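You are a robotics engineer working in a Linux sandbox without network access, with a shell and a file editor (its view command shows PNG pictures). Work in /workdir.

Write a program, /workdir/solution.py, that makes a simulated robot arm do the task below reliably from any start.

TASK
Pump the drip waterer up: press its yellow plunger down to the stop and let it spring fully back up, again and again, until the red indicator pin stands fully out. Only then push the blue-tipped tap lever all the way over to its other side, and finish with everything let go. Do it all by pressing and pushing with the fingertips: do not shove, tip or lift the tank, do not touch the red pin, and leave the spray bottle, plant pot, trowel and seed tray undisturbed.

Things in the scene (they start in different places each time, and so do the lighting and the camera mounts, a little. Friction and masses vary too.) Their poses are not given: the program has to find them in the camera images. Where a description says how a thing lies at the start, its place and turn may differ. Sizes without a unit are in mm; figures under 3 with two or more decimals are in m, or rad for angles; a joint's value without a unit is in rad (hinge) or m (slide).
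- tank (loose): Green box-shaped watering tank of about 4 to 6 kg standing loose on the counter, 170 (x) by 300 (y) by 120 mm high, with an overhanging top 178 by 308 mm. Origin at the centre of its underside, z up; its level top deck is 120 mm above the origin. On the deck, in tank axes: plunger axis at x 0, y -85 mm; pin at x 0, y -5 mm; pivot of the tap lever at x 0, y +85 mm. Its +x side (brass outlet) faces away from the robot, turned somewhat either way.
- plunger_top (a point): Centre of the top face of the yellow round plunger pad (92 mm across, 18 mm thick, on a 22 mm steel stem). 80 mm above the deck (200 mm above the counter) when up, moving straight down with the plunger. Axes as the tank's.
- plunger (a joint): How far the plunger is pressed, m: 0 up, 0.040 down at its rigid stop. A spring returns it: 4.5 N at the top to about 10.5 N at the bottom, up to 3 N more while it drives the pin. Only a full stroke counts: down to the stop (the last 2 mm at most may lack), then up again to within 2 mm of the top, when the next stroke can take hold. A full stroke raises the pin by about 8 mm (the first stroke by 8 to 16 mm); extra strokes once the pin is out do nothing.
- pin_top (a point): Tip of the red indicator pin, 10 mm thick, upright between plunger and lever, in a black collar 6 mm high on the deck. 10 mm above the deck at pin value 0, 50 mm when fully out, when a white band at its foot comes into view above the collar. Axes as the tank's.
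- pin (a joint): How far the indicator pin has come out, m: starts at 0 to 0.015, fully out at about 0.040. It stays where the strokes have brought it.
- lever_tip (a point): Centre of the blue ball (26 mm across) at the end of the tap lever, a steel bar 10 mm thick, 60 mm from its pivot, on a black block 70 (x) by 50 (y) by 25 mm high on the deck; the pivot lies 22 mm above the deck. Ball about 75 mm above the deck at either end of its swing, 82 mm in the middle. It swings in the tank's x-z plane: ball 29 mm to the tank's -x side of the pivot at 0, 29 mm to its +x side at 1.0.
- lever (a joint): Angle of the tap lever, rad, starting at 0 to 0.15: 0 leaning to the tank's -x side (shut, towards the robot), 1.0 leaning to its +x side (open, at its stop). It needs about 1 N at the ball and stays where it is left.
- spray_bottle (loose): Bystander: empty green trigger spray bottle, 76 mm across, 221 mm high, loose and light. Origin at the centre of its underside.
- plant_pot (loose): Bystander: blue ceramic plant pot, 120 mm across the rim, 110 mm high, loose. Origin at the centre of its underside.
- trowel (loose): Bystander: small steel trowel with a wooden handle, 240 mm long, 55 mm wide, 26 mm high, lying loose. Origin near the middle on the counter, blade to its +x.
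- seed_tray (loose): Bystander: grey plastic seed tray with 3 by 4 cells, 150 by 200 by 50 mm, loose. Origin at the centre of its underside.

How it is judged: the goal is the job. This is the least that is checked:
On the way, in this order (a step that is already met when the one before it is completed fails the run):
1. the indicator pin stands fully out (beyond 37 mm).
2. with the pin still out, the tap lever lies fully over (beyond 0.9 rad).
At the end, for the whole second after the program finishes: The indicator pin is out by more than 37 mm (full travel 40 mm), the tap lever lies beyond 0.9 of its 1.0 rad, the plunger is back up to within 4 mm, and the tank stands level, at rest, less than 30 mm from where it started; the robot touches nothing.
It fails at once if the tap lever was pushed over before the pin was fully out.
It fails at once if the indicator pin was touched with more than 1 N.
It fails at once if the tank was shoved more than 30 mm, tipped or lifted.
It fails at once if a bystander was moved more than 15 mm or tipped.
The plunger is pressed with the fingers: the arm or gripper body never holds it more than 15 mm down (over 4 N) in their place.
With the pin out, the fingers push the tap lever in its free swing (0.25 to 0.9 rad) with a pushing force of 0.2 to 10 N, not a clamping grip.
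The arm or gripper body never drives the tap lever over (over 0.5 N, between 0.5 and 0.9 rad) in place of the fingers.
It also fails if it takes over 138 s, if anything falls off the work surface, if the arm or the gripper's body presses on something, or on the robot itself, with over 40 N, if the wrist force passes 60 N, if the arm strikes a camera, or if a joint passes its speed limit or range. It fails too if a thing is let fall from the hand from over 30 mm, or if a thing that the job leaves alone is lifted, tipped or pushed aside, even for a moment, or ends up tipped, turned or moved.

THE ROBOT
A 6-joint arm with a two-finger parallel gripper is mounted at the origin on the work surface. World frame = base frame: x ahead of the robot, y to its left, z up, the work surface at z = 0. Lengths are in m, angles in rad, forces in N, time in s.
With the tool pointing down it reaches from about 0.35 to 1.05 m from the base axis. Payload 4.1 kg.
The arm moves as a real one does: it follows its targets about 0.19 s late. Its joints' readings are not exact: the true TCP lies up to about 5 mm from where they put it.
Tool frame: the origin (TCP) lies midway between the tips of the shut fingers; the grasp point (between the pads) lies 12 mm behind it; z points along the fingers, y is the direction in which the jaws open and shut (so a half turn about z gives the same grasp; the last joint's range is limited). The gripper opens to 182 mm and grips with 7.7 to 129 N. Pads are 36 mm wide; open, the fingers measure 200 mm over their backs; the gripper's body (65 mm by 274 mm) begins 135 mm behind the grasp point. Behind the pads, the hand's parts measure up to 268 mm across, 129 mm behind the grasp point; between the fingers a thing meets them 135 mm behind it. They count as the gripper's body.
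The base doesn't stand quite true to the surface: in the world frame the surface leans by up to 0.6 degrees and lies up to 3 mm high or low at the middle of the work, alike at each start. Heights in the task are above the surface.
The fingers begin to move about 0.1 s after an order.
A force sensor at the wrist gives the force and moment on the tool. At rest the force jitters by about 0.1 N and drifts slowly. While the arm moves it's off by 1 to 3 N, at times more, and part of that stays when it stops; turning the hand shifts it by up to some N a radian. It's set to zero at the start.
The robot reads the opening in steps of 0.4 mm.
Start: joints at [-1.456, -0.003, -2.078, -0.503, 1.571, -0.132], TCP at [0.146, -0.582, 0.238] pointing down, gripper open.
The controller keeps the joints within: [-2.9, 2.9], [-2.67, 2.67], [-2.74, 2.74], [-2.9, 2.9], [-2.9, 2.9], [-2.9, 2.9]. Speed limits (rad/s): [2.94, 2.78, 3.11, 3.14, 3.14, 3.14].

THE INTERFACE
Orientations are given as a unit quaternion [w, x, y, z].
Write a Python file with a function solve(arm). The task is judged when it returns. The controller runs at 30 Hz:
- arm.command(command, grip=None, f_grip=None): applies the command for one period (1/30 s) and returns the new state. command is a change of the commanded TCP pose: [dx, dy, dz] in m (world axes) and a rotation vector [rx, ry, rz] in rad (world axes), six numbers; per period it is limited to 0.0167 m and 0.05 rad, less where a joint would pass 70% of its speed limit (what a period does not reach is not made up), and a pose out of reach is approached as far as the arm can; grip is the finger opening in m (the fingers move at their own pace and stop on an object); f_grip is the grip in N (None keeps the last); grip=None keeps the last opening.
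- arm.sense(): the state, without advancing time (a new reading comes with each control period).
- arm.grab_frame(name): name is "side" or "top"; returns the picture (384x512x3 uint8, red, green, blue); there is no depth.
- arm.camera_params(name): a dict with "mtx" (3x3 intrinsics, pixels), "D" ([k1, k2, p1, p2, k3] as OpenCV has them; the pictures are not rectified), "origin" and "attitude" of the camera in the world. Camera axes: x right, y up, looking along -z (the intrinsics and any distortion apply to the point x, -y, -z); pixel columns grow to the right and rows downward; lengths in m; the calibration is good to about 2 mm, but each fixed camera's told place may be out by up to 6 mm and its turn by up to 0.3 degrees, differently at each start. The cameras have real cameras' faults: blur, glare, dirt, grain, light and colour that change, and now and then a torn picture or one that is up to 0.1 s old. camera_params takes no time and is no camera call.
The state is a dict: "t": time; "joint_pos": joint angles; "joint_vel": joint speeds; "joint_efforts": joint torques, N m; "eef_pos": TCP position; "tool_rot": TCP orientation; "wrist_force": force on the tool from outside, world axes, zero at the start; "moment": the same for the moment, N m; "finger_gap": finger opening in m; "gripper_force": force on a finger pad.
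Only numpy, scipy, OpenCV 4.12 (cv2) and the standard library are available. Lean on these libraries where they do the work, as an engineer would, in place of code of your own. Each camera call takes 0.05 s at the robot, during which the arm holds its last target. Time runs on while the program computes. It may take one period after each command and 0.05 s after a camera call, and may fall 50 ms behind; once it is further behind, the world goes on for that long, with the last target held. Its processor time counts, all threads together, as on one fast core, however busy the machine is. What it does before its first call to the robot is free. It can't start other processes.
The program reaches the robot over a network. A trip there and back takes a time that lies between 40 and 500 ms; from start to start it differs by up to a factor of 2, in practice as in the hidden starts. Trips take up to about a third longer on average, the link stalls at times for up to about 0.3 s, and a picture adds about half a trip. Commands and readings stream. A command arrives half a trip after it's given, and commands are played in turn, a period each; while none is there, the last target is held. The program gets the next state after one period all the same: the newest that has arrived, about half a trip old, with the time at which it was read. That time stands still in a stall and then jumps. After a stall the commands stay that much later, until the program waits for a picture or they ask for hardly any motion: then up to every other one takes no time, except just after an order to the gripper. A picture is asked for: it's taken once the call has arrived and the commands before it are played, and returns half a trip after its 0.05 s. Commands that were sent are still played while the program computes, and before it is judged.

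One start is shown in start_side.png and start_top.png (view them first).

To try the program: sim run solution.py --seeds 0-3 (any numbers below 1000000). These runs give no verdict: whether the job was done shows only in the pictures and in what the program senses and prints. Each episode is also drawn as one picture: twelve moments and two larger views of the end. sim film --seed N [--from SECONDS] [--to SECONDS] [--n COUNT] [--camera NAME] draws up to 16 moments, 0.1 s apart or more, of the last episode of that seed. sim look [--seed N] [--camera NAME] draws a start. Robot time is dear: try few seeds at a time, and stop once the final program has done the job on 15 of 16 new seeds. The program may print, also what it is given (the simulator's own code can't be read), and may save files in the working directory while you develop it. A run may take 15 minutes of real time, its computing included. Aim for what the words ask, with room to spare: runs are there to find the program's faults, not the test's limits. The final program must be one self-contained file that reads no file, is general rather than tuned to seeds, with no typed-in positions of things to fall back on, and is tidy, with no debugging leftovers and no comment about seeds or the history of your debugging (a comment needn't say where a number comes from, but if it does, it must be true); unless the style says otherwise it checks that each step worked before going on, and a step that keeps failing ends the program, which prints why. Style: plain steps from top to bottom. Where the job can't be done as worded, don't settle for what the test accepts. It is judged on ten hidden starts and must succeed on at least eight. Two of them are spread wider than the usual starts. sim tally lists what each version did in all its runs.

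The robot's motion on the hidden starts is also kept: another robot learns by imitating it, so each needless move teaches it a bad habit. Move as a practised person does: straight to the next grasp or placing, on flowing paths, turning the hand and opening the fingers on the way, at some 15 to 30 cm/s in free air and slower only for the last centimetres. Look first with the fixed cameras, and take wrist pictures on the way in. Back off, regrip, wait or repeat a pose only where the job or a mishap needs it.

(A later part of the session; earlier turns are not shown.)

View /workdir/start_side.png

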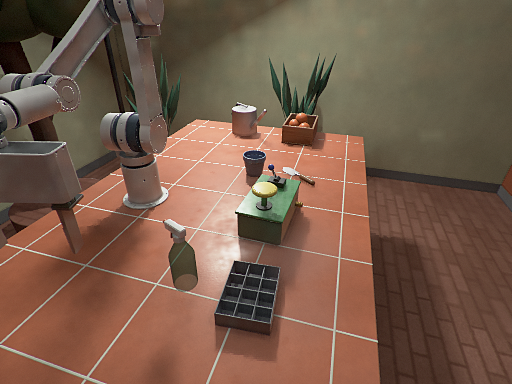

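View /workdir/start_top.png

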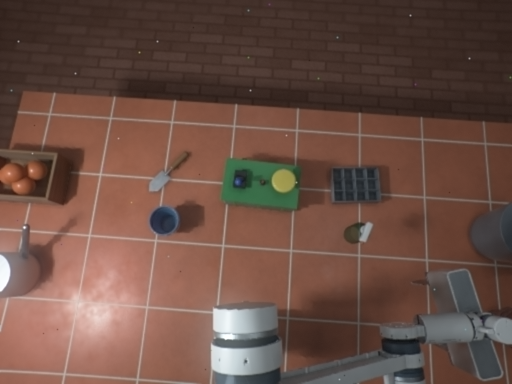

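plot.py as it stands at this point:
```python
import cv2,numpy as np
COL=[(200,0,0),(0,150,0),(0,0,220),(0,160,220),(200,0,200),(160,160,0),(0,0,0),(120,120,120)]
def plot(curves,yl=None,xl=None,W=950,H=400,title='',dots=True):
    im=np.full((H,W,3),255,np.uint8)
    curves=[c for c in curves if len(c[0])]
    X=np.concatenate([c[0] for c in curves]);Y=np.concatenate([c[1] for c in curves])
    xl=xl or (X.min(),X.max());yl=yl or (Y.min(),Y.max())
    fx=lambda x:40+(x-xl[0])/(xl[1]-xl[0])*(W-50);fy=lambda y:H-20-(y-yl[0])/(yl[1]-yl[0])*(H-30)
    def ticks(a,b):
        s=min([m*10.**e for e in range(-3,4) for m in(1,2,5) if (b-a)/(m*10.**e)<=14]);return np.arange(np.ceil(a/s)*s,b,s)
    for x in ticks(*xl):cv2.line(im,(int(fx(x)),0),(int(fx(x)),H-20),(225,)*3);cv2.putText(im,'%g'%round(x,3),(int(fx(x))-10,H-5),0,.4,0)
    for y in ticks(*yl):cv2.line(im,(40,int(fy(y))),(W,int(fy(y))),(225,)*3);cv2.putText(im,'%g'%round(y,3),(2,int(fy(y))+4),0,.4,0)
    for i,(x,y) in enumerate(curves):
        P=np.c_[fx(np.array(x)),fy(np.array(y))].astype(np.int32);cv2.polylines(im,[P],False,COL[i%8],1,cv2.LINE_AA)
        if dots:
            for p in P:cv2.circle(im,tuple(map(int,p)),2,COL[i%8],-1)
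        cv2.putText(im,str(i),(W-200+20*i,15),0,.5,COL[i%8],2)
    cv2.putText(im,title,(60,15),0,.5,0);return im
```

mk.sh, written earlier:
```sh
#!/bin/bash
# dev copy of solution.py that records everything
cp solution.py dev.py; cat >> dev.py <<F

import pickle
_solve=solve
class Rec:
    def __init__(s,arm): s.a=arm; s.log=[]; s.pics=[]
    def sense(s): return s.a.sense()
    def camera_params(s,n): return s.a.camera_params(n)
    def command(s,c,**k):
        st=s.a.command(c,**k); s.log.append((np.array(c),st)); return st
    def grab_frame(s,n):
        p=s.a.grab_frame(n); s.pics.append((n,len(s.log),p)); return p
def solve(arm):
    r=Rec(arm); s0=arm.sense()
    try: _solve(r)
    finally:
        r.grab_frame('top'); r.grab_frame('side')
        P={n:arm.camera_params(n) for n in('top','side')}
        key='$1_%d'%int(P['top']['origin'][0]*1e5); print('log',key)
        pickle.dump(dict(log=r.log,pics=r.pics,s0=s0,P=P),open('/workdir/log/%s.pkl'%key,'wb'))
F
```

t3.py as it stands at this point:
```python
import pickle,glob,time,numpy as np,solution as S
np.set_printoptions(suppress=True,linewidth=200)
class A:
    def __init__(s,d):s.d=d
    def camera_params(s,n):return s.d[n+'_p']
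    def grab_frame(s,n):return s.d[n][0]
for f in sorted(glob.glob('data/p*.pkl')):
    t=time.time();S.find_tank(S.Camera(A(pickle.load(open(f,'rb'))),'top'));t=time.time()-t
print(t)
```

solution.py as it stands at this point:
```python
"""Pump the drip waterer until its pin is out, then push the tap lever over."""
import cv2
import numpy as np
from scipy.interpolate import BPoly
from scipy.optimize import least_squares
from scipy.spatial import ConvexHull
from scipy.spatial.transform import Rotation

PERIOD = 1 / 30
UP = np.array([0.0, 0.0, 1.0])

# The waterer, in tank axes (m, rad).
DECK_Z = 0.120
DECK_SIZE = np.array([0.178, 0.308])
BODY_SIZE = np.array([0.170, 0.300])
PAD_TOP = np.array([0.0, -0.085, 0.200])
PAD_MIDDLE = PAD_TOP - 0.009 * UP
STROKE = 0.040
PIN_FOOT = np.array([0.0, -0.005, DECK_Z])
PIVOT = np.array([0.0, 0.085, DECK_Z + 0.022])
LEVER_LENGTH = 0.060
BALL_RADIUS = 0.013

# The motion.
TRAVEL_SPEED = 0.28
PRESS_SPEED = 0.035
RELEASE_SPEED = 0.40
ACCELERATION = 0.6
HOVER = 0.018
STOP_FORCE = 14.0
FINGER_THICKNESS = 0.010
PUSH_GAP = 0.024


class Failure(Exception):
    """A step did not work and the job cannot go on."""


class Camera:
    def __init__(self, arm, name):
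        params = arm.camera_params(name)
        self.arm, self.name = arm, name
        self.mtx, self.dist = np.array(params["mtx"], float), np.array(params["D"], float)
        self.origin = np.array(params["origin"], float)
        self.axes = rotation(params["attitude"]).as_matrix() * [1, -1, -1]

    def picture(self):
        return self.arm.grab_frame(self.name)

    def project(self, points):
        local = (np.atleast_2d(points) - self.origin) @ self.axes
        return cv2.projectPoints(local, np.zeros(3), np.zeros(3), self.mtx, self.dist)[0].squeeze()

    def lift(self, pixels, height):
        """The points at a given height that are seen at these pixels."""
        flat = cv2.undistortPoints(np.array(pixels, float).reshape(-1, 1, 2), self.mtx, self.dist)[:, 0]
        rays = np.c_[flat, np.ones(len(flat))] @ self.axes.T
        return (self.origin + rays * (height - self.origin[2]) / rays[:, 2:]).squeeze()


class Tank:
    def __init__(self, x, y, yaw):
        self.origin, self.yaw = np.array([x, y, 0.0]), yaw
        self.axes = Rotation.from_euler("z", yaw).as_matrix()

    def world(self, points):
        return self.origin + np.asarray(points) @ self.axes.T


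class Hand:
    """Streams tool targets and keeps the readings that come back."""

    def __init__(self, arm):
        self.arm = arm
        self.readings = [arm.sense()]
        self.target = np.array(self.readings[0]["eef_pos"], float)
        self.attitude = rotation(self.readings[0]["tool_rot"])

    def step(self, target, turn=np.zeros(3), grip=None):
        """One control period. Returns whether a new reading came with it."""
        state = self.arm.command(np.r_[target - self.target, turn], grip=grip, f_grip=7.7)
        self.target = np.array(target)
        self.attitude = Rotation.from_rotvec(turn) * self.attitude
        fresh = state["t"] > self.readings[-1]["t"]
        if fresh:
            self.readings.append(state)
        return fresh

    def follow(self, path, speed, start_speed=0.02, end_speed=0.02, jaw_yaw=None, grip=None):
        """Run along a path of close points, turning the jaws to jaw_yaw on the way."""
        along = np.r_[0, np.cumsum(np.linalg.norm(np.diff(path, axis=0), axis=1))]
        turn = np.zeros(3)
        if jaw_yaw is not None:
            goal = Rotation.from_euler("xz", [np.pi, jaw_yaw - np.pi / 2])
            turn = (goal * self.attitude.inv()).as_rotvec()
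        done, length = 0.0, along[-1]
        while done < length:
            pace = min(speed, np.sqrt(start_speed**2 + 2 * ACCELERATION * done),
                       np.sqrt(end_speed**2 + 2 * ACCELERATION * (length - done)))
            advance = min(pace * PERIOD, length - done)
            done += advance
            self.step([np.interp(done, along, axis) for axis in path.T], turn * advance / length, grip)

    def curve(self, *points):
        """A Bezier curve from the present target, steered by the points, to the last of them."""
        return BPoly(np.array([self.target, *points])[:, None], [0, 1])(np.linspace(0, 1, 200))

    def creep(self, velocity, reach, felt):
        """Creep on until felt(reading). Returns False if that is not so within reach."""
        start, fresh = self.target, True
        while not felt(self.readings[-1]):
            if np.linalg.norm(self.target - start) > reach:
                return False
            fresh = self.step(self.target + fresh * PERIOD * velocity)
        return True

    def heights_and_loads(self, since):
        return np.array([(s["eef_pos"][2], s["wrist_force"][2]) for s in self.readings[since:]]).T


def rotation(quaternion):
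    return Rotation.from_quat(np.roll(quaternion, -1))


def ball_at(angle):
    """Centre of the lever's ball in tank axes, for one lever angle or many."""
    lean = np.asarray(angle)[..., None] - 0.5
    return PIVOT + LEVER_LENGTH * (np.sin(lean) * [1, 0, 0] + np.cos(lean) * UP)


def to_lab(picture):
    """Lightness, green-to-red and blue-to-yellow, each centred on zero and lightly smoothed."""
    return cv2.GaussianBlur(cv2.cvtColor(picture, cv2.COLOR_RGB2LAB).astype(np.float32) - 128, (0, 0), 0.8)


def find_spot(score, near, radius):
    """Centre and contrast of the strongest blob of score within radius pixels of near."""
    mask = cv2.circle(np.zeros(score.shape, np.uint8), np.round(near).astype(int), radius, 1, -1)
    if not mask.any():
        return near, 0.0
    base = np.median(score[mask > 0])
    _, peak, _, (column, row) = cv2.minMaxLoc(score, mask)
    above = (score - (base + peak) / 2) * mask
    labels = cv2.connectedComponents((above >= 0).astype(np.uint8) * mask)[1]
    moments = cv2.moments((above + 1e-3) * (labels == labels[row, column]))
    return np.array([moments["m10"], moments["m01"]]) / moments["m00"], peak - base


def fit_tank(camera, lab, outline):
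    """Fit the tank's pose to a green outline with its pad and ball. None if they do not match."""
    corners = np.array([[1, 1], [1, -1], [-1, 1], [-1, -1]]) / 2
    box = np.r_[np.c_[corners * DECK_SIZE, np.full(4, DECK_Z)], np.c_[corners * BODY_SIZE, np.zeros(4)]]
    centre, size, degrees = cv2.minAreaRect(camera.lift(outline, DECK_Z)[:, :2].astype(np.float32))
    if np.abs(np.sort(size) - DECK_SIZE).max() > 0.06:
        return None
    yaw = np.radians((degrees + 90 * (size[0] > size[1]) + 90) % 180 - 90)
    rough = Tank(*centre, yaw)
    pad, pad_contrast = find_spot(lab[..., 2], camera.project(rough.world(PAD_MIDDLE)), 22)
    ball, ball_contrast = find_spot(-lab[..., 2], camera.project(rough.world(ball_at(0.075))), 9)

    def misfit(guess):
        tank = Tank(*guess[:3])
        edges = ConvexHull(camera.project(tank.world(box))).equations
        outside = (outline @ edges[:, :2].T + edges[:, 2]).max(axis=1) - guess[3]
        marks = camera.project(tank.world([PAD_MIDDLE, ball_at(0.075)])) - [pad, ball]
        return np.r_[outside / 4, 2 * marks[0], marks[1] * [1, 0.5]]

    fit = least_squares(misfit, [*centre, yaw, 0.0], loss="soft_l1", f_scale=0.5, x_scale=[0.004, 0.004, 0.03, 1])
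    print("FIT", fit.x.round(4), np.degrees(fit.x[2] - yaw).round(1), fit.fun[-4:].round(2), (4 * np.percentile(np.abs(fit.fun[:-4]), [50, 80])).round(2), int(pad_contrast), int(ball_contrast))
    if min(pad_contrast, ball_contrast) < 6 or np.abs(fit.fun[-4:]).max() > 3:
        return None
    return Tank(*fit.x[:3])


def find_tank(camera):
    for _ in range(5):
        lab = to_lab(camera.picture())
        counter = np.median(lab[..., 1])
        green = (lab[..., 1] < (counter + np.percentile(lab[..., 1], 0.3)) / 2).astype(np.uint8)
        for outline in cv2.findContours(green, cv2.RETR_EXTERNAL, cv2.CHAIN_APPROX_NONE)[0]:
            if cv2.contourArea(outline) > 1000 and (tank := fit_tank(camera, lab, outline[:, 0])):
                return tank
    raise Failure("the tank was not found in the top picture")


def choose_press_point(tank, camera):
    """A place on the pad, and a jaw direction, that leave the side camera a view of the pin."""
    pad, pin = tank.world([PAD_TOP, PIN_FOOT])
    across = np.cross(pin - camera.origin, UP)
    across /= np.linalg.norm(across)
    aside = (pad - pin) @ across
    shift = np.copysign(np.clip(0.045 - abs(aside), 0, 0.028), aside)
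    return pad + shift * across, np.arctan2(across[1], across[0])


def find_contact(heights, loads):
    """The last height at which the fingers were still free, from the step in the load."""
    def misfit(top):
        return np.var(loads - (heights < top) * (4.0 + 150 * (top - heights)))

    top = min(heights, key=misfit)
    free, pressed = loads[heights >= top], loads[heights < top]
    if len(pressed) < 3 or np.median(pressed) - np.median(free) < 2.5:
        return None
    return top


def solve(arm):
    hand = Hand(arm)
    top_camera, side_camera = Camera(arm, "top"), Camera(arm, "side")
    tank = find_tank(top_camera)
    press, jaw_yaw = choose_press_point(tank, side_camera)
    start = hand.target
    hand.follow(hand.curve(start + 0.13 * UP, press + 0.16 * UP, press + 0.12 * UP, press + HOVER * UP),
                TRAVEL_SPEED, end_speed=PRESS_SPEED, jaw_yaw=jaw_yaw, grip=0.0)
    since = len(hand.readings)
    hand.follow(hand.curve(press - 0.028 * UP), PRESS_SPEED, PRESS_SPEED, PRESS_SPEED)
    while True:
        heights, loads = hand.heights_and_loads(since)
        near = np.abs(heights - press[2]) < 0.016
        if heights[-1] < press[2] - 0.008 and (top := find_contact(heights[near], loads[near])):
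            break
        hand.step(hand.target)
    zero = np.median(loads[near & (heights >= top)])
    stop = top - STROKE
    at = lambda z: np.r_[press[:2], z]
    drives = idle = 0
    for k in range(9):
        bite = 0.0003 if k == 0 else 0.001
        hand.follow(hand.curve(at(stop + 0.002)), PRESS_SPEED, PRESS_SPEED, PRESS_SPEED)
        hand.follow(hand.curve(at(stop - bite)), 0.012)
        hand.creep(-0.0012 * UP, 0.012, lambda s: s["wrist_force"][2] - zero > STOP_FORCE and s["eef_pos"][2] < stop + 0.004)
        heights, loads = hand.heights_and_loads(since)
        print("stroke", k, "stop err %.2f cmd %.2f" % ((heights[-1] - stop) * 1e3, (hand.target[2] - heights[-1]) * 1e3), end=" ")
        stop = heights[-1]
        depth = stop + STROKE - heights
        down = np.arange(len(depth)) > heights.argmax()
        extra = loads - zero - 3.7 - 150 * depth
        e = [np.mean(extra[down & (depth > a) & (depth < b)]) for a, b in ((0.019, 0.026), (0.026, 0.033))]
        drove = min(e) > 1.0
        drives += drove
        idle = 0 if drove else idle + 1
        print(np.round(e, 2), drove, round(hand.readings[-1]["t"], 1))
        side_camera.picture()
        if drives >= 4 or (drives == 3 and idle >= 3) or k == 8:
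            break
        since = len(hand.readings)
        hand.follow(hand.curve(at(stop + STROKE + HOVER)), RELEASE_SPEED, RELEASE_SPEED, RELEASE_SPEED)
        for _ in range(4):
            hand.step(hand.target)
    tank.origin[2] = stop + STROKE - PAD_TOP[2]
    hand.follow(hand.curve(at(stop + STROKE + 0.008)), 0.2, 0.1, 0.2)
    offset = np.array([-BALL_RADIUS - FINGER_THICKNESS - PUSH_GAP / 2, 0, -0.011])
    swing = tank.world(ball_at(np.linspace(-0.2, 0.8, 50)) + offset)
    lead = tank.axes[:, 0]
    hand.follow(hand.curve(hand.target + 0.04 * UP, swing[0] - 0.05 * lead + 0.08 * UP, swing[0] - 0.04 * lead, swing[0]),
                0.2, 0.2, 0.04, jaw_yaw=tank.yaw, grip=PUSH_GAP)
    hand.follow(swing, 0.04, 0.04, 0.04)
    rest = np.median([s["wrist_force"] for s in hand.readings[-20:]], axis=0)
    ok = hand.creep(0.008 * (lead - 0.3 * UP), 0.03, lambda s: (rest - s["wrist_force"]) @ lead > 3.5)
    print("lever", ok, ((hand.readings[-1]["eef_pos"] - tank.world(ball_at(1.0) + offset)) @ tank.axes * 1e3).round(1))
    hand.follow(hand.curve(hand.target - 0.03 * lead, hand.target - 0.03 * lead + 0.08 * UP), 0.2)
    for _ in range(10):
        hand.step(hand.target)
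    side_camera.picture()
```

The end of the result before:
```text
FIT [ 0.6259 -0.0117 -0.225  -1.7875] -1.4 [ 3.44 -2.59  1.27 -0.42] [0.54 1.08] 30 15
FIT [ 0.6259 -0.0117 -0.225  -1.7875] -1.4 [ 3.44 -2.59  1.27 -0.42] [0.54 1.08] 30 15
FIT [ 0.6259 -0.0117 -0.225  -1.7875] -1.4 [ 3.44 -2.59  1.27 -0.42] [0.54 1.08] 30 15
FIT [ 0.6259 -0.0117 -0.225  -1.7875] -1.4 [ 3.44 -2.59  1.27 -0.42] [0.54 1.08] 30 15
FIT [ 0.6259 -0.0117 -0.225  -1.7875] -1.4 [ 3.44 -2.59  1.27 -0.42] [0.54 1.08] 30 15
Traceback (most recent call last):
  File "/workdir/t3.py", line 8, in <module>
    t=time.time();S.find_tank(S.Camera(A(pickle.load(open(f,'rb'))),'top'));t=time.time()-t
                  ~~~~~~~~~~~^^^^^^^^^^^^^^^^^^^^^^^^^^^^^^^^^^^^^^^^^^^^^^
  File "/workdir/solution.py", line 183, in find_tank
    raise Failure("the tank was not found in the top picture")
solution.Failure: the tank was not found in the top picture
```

```bash
cd /workdir; cat > t3.py <<'E'
import pickle,glob,time,sys,numpy as np
np.set_printoptions(suppress=True,linewidth=200)
class A:
    def __init__(s,d):s.d=d
    def camera_params(s,n):return s.d[n+'_p']
    def grab_frame(s,n):return s.d[n][0]
src=open('solution.py').read().replace('range(5)','range(1)')
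for name,s in (('mid',src),('.35',src.replace("(counter + np.percentile(lab[..., 1], 0.3)) / 2","(.62*counter + .38*np.percentile(lab[..., 1], 0.3))"))):
  S={};exec(s,S);print(name)
  for f in sorted(glob.glob('data/p*.pkl')):
    t=time.time()
    try:S['find_tank'](S['Camera'](A(pickle.load(open(f,'rb'))),'top'))
    except Exception as e:print(e)
    t=time.time()-t
print(t)
E
python3 t3.py
```

```text
mid
FIT [ 0.6259 -0.0117 -0.225  -1.7875] -1.4 [ 3.44 -2.59  1.27 -0.42] [0.54 1.08] 30 15
the tank was not found in the top picture
FIT [ 0.6264 -0.0951 -0.2334 -1.6137] 0.2 [ 1.08 -2.62  0.39 -0.72] [0.58 0.98] 34 32
FIT [ 0.6165  0.1307 -0.0963 -1.5331] -0.3 [ 0.15 -0.64 -0.07  0.09] [0.56 0.91] 27 20
FIT [ 0.5987  0.0869 -0.571  -1.309 ] 0.2 [ 0.11 -0.95 -0.17 -0.57] [0.3  0.57] 24 18
FIT [ 0.5041 -0.0506 -0.1059 -1.263 ] -0.3 [ 0.09 -0.67  0.1  -0.49] [0.35 0.51] 29 33
FIT [ 0.5301 -0.0063  0.2411 -1.7096] -0.7 [-1.14  0.02 -0.87  0.48] [0.75 1.91] 24 35
FIT [ 0.5878  0.0423 -0.0164 -1.9033] -0.6 [ 0.44 -1.63 -0.14 -0.63] [0.71 1.16] 30 32
FIT [ 0.4756  0.2143  0.6491 -1.3945] -0.7 [-0.75 -3.   -0.79  0.07] [0.61 1.07] 25 31
FIT [ 0.6714 -0.0453  0.0485 -2.6083] -1.5 [-0.72 -1.21 -0.84 -0.49] [1.01 3.22] 27 28
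FIT [ 0.4549  0.0463 -0.0224 -1.0199] 0.0 [ 1.83 -0.05 -0.28  0.28] [0.31 0.61] 28 29
FIT [ 0.4865  0.0806  0.0537 -0.8074] 0.3 [ 1.52 -0.07 -0.23  0.42] [0.33 0.63] 24 35
FIT [ 0.639  -0.0597 -0.3977 -2.1176] -0.5 [ 1.17 -2.01  0.09 -0.31] [0.82 1.26] 28 32
FIT [ 0.5502 -0.0099 -0.2161 -1.1851] 0.0 [ 2.27 -1.76  0.21 -0.62] [0.42 0.79] 29 30
FIT [ 0.6075  0.0823 -0.2477 -1.616 ] -0.6 [ 2.82 -2.62 -0.12 -0.55] [0.5  0.97] 28 31
FIT [ 0.6161  0.0613  0.0799 -1.7941] -0.1 [-2.34 -3.12  0.12 -0.03] [0.66 1.06] 20 31
the tank was not found in the top picture
FIT [ 0.5226  0.1225  0.2748 -0.9783] -0.0 [ 1.61 -0.73 -0.03 -0.32] [0.35 0.7 ] 23 23
.35
FIT [ 0.6253 -0.0099 -0.2217 -0.8447] -1.1 [ 2.57 -2.42  0.82 -0.31] [0.52 1.05] 30 15
FIT [ 0.6258 -0.0955 -0.2317 -0.9192] 0.3 [ 1.29 -2.36  0.48 -0.62] [0.61 1.  ] 34 32
FIT [ 0.6159  0.1307 -0.0952 -0.7919] -0.1 [ 0.15 -0.43 -0.07  0.17] [0.58 0.93] 27 20
FIT [ 0.5985  0.0868 -0.5705 -0.5987] -0.2 [ 0.13 -0.83 -0.17 -0.53] [0.31 0.58] 24 18
FIT [ 0.5037 -0.0507 -0.1098 -0.527 ] -0.7 [ 0.17 -0.27  0.12 -0.47] [0.46 0.73] 29 34
FIT [ 0.5316 -0.0087  0.2545 -0.4378] -0.1 [ 0.03 -1.25 -0.04  0.44] [0.35 0.66] 24 35
FIT [ 0.5873  0.042  -0.016  -1.1896] -1.4 [ 0.58 -1.38 -0.07 -0.55] [0.78 1.24] 30 32
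FIT [ 0.4753  0.214   0.6495 -0.6791] -0.6 [-0.61 -2.88 -0.71  0.11] [0.58 1.02] 25 31
FIT [ 0.6729 -0.0478  0.0654 -1.3439] -0.3 [ 0.36 -2.7  -0.06 -0.52] [0.87 1.36] 27 28
FIT [ 0.4548  0.0458 -0.0215 -0.3766] -0.2 [ 2.08 -0.   -0.16  0.31] [0.34 0.65] 28 29
FIT [ 0.4866  0.0793  0.0492 -0.2011] -0.0 [2.21 0.05 0.09 0.35] [0.23 0.49] 24 33
FIT [ 0.6382 -0.0599 -0.3971 -1.3872] -0.4 [ 1.28 -1.65  0.13 -0.21] [0.81 1.28] 28 32
FIT [ 0.55   -0.0103 -0.2183 -0.5266] 0.3 [ 2.46 -1.6   0.32 -0.63] [0.45 0.79] 29 29
FIT [ 0.6072  0.0818 -0.2466 -0.9812] 0.2 [ 3.1  -2.5   0.02 -0.49] [0.52 0.96] 28 30
the tank was not found in the top picture
FIT [ 0.6154  0.0615  0.0831 -1.0874] -0.3 [-2.44 -2.92  0.1   0.09] [0.62 1.08] 20 32
FIT [ 0.5223  0.1223  0.2765 -0.2507] -0.1 [ 1.74 -0.66  0.06 -0.26] [0.41 0.78] 23 24
0.024474620819091797
```

```bash
cd /workdir; python3 - <<'E'
s=open('solution.py').read()
s=s.replace("    box = np.r_[np.c_[corners * DECK_SIZE, np.full(4, DECK_Z)], np.c_[corners * BODY_SIZE, np.zeros(4)]]\n","    deck = np.c_[corners * DECK_SIZE, np.full(4, DECK_Z)]\n").replace("tank.world(box)","tank.world(deck)").replace("BODY_SIZE = np.array([0.170, 0.300])\n","").replace("> 3:\n        return None\n    return Tank","> 5:\n        return None\n    return Tank")
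open('solution.py','w').write(s)
E
python3 t3.py | head -18; cat > t4.py <<'E'
import pickle,glob,numpy as np,cv2,solution as S
class A:
    def __init__(s,d):s.d=d
    def camera_params(s,n):return s.d[n+'_p']
    def grab_frame(s,n):return s.d[n][0]
S.print=lambda *a:0
ims=[]
for f in sorted(glob.glob('data/p*.pkl')):
    d=pickle.load(open(f,'rb'));c=S.Camera(A(d),'top');t=S.find_tank(c)
    u,v=c.project(t.world([0,0,.12])).astype(int);u-=50;v-=38;k=4.8
    im=cv2.resize(d['top'][0][v:v+75,u:u+100,::-1],None,fx=k,fy=k,interpolation=cv2.INTER_CUBIC)
    a=np.linspace(0,6.28,30);ci=np.c_[np.cos(a),np.sin(a),0*a]
    for P in ([[.089,.154,.12],[.089,-.154,.12],[-.089,-.154,.12],[-.089,.154,.12]],S.PAD_MIDDLE+.046*ci,S.ball_at(.075)+.013*ci,S.PIN_FOOT+.012*ci):
        cv2.polylines(im,[((c.project(t.world(P))-[u,v]+.5)*k).astype(np.int32)],True,(255,255,255),1)
    ims.append(im)
cv2.imwrite('m.png',np.vstack([np.hstack(ims[i:i+4]) for i in range(0,16,4)]))
E
python3 t4.py
```

View /workdir/m.png

```text
mid
FIT [ 0.6183 -0.0083 -0.2239 -0.2782] -1.4 [1.85 1.26 0.41 0.57] [0.59 1.26] 30 15
FIT [ 0.6186 -0.0934 -0.2239 -0.2048] 0.7 [ 0.27  0.89 -0.11  0.36] [0.44 0.84] 34 32
FIT [ 0.6096  0.1311 -0.088  -0.3423] 0.1 [-0.02  2.43 -0.19  1.04] [0.36 0.68] 27 20
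FIT [ 0.5948  0.0878 -0.5618 -0.3928] 0.7 [-0.23  0.66 -0.55  0.  ] [0.39 0.73] 24 18
FIT [ 0.5002 -0.0502 -0.0968 -0.5083] 0.2 [0.04 1.   0.1  0.14] [0.33 0.61] 29 33
FIT [ 0.527  -0.0079  0.2543 -1.019 ] 0.0 [-0.41  1.1  -0.3   1.03] [0.79 1.44] 24 35
FIT [ 0.5807  0.0422 -0.0062 -0.6337] 0.0 [ 0.43  1.51 -0.16  0.39] [0.35 0.6 ] 30 32
FIT [ 0.4704  0.2118  0.6569 -0.3812] -0.3 [ 0.38 -0.65  0.02  0.81] [0.35 0.7 ] 25 31
FIT [ 0.6614 -0.0463  0.0663 -0.8193] -0.5 [ 0.21  2.86 -0.2   0.92] [0.86 1.7 ] 27 28
FIT [ 0.4523  0.0464 -0.0181 -0.5192] 0.3 [ 1.69  1.12 -0.37  0.67] [0.3  0.55] 28 29
FIT [ 0.4834  0.0804  0.0596 -0.245 ] 0.6 [ 1.59  1.27 -0.17  0.89] [0.29 0.6 ] 24 35
FIT [ 0.6302 -0.0565 -0.3851 -0.4948] 0.3 [ 0.16  1.99 -0.56  0.95] [0.4  0.71] 28 32
FIT [ 0.5456 -0.0088 -0.2084 -0.307 ] 0.5 [ 1.74  0.29 -0.11  0.07] [0.37 0.67] 29 30
FIT [ 0.6004  0.0845 -0.2404 -0.2959] -0.2 [ 1.46  0.57 -0.92  0.4 ] [0.5  0.84] 28 31
FIT [ 0.6077  0.0606  0.0906 -0.3741] 0.5 [-1.81  0.57  0.46  1.14] [0.39 0.69] 20 31
FIT [ 0.5184  0.1212  0.2817 -0.1356] 0.4 [2.18 1.12 0.35 0.3 ] [0.34 0.65] 23 23
.35
```

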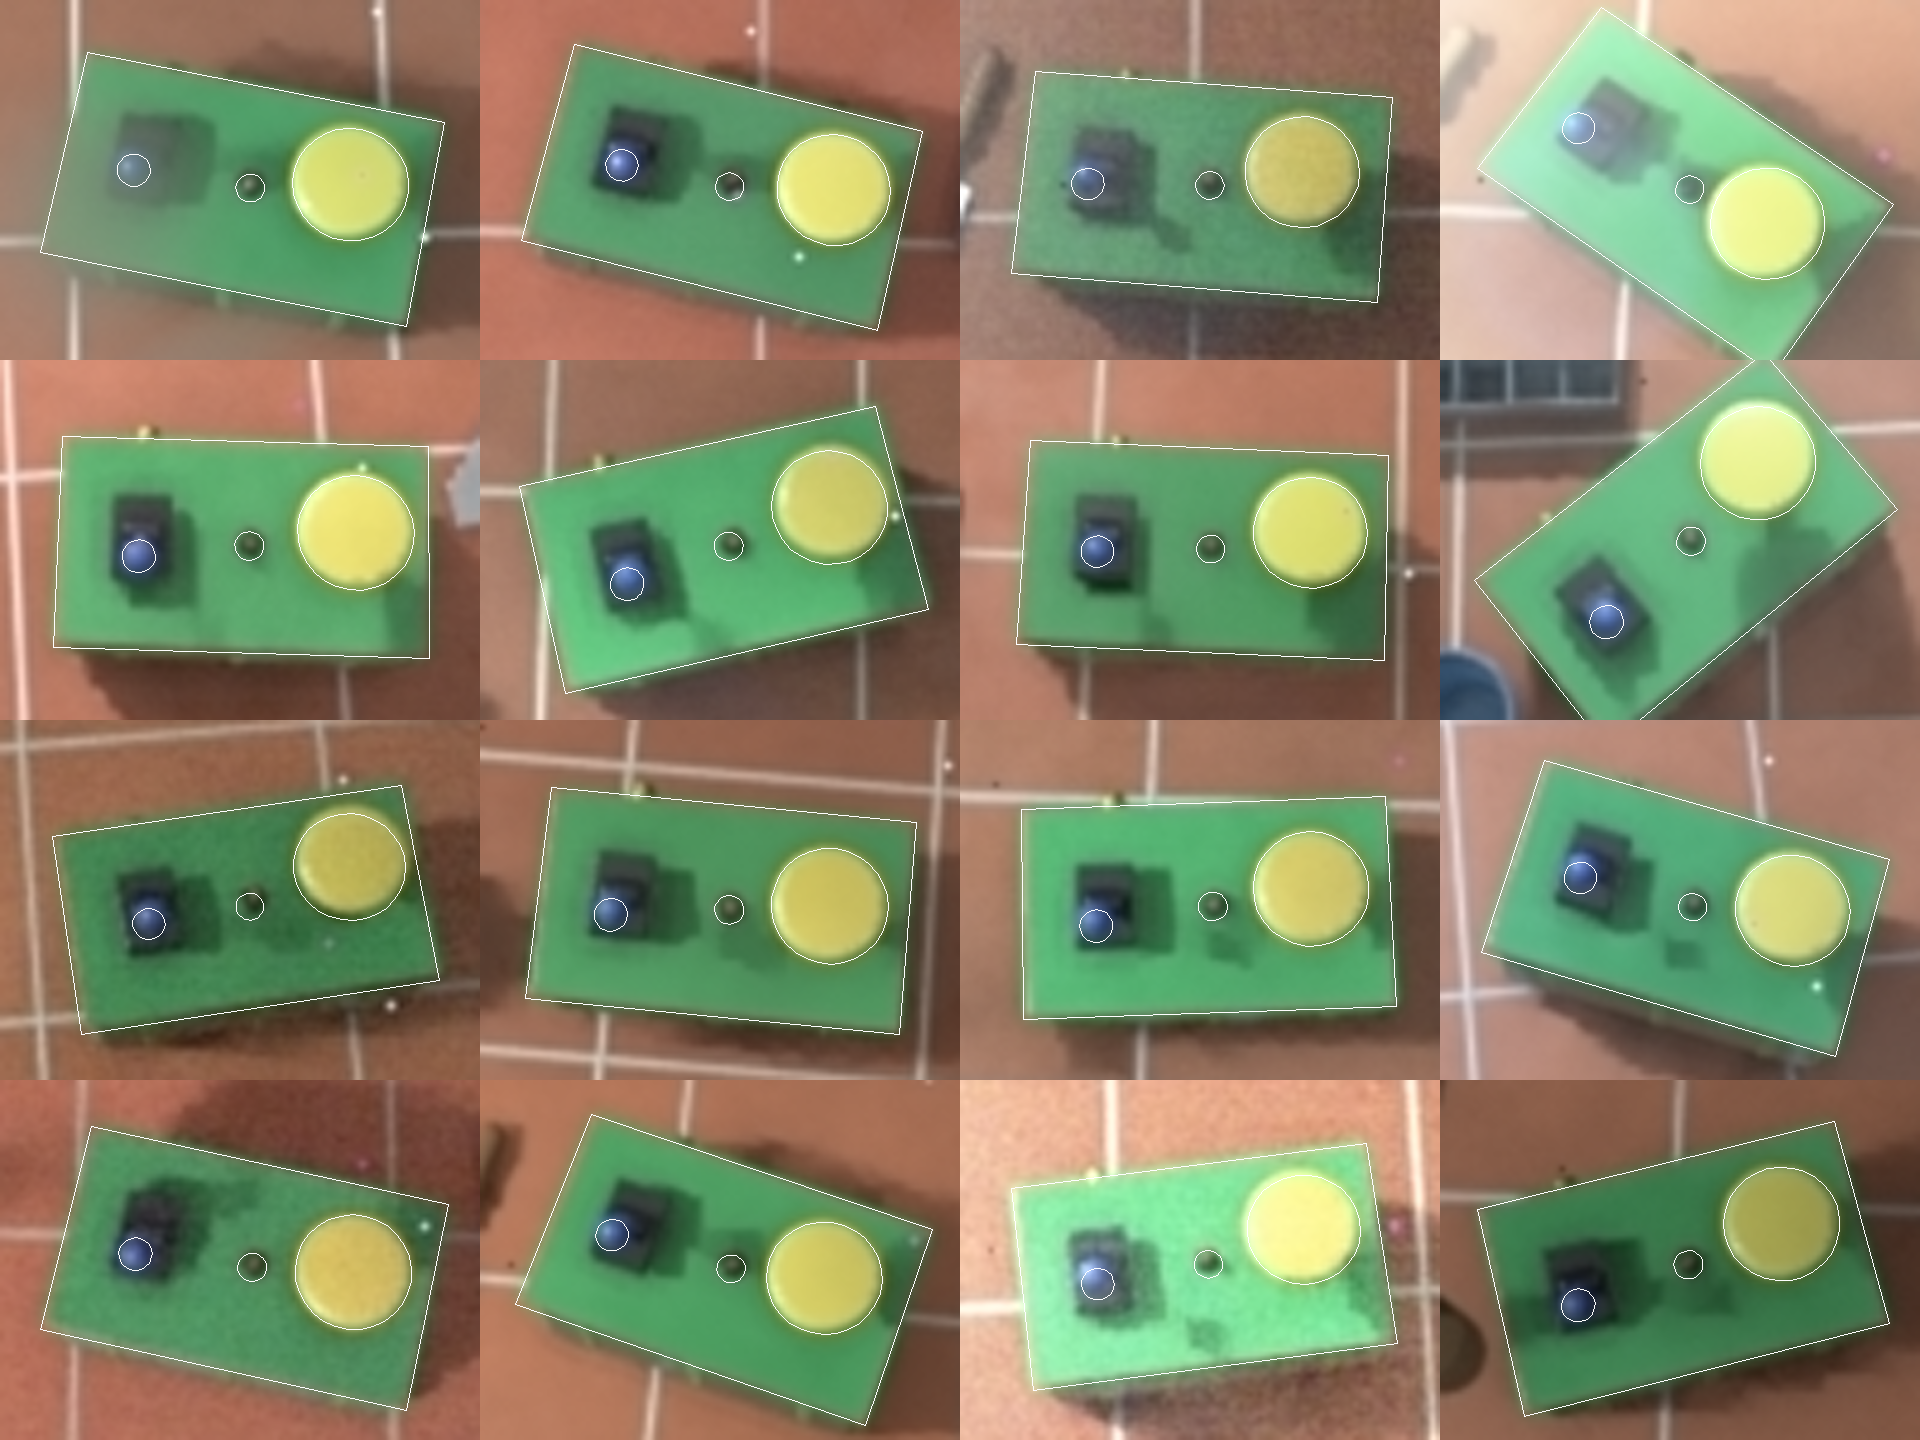

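```bash
cd /workdir; ./mk.sh a; sim run dev.py --seeds 0,2,3,6
cat > an.py <<'E'
import pickle,glob,sys,numpy as np,cv2,solution as S
from plot import plot
S.print=lambda *a,**k:0
class A:
    def __init__(s,d):s.d=d;s.i=0
    def camera_params(s,n):return s.d['P'][n]
    def grab_frame(s,n):
        s.i+=1;return [p[2] for p in s.d['pics'] if p[0]==n][s.i-1]
def load(f):
    d=pickle.load(open(f,'rb'));d['top']=S.Camera(A(d),'top');d['side']=S.Camera(A(d),'side');T=d['tank']=S.find_tank(d['top'])
    L=d['log'];d['c']=(d['s0']['eef_pos']+np.cumsum([l[0][:3] for l in L],0)-T.origin)@T.axes*1e3
    d['t']=np.array([l[1]['t'] for l in L]);d['p']=(np.array([l[1]['eef_pos'] for l in L])-T.origin)@T.axes*1e3
    d['F']=np.array([l[1]['wrist_force'] for l in L])@T.axes;d['gap']=np.array([l[1]['finger_gap'] for l in L])*1e3;d['gf']=np.array([l[1]['gripper_force'] for l in L])
    return d
if __name__=='__main__':
  rows=[];pr=[]
  for f in sorted(glob.glob('log/%s*.pkl'%sys.argv[1])):
    d=load(f);t,p,F=d['t'],d['p'],d['F'];m=(p[:,1]>60)&(t>8)
    rows.append(np.hstack([plot([(t,F[:,i]) for i in range(3)]+[(t,(p[:,2]-200)/2)],yl=(-25,40),dots=False,title=f,W=800,H=330),
      plot([(t[m],F[m,i]) for i in range(3)]+[(t[m],d['gap'][m]-24),(t[m],d['gf'][m]),(t[m],p[m,0]/5)],yl=(-16,10),W=700,H=330,dots=False),
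      plot([(p[m,0],p[m,2]),(d['c'][m,0],d['c'][m,2])],W=400,H=330,yl=(170,230))]))
    u,v=d['side'].project(d['tank'].world([0,-.005,.17])).astype(int)
    ims=[cv2.resize(x[2][v-22:v+22,u-15:u+15,::-1],None,fx=6,fy=6,interpolation=cv2.INTER_NEAREST) for x in d['pics'] if x[0]=='side'][:10]
    pr.append(np.hstack(ims+[ims[0]*0]*(10-len(ims))))
  cv2.imwrite('pl.png',np.vstack(rows));cv2.imwrite('m.png',np.vstack(pr))
E
python3 an.py a_
```

View /workdir/m.png

View /workdir/pl.png

```text
seed 0: ran (30.97 s)
  peaks (forces smoothed over 0.04 s; joint_speed as a share of its limit): {'wrist_N': 30.54, 'joint_speed': 0.24}
  printed:
    FIT [ 0.6183 -0.0083 -0.2239 -0.2782] -1.4 [1.85 1.26 0.41 0.57] [0.59 1.26] 30 15
    stroke 0 stop err -0.14 cmd -1.88 [2.   2.09] True 7.2
    stroke 1 stop err -0.01 cmd -2.83 [1.64 2.03] True 11.8
    stroke 2 stop err 0.01 cmd -2.53 [2.1  2.02] True 15.9
    stroke 3 stop err 0.01 cmd -2.49 [2.12 2.02] True 19.9
    lever True [ 0.9 -0.3  1.8]
    log a_25995
seed 2: ran (45.03 s)
  peaks (forces smoothed over 0.04 s; joint_speed as a share of its limit): {'wrist_N': 36.3, 'joint_speed': 0.22}
  printed:
    FIT [ 0.6614 -0.0463  0.0663 -0.8193] -0.5 [ 0.21  2.86 -0.2   0.92] [0.86 1.7 ] 27 28
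    stroke 0 stop err -0.06 cmd -2.48 [2.53 2.29] True 7.8
    stroke 1 stop err -0.01 cmd -3.27 [2.58 2.75] True 12.9
    stroke 2 stop err 0.00 cmd -3.24 [2.28 2.25] True 18.0
    stroke 3 stop err 0.00 cmd -3.16 [0.48 0.32] False 23.0
    stroke 4 stop err -0.00 cmd -3.28 [-0.02  0.09] False 28.0
    stroke 5 stop err -0.00 cmd -3.04 [0.19 0.52] False 32.9
    lever True [ 0.6 -0.3  1.8]
    log a_25296
seed 3: ran (41.24 s)
  peaks (forces smoothed over 0.04 s; joint_speed as a share of its limit): {'wrist_N': 38.6, 'joint_speed': 0.29}
  printed:
    FIT [ 0.4834  0.0804  0.0596 -0.245 ] 0.6 [ 1.59  1.27 -0.17  0.89] [0.29 0.6 ] 24 35
    stroke 0 stop err -2.01 cmd -1.77 [1.71 2.18] True 8.2
    stroke 1 stop err -0.01 cmd -2.23 [1.62 1.95] True 12.1
    stroke 2 stop err 0.02 cmd -2.10 [1.39 0.11] False 15.8
    stroke 3 stop err -0.00 cmd -2.28 [2.17 1.73] True 19.6
    stroke 4 stop err -0.01 cmd -2.19 [-0.03  0.43] False 23.3
    stroke 5 stop err 0.00 cmd -2.16 [-0.21 -0.1 ] False 27.1
    stroke 6 stop err 0.01 cmd -2.17 [-0.38  0.49] False 30.8
    lever True [ 4.2 -0.3  0.7]
    log a_26704
seed 6: ran (31.67 s)
  peaks (forces smoothed over 0.04 s; joint_speed as a share of its limit): {'wrist_N': 37.96, 'joint_speed': 0.27}
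  printed:
    FIT [ 0.5456 -0.0088 -0.2084 -0.307 ] 0.5 [ 1.74  0.29 -0.11  0.07] [0.37 0.67] 29 30
    stroke 0 stop err -0.70 cmd -1.96 [1.26 2.26] True 7.4
    stroke 1 stop err -0.03 cmd -2.73 [2.21 1.67] True 11.9
    stroke 2 stop err 0.02 cmd -2.46 [2.35 2.01] True 16.0
    stroke 3 stop err 0.01 cmd -2.33 [2.04 2.09] True 20.0
    lever True [ 7.9 -0.4 -0.3]
    log a_28027
seed 0 drawn, picture: /workdir/pics/film_32_0.png
seed 2 drawn, picture: /workdir/pics/film_32_2.png
seed 3 drawn, picture: /workdir/pics/film_32_3.png
seed 6 drawn, picture: /workdir/pics/film_32_6.png
4 run
```

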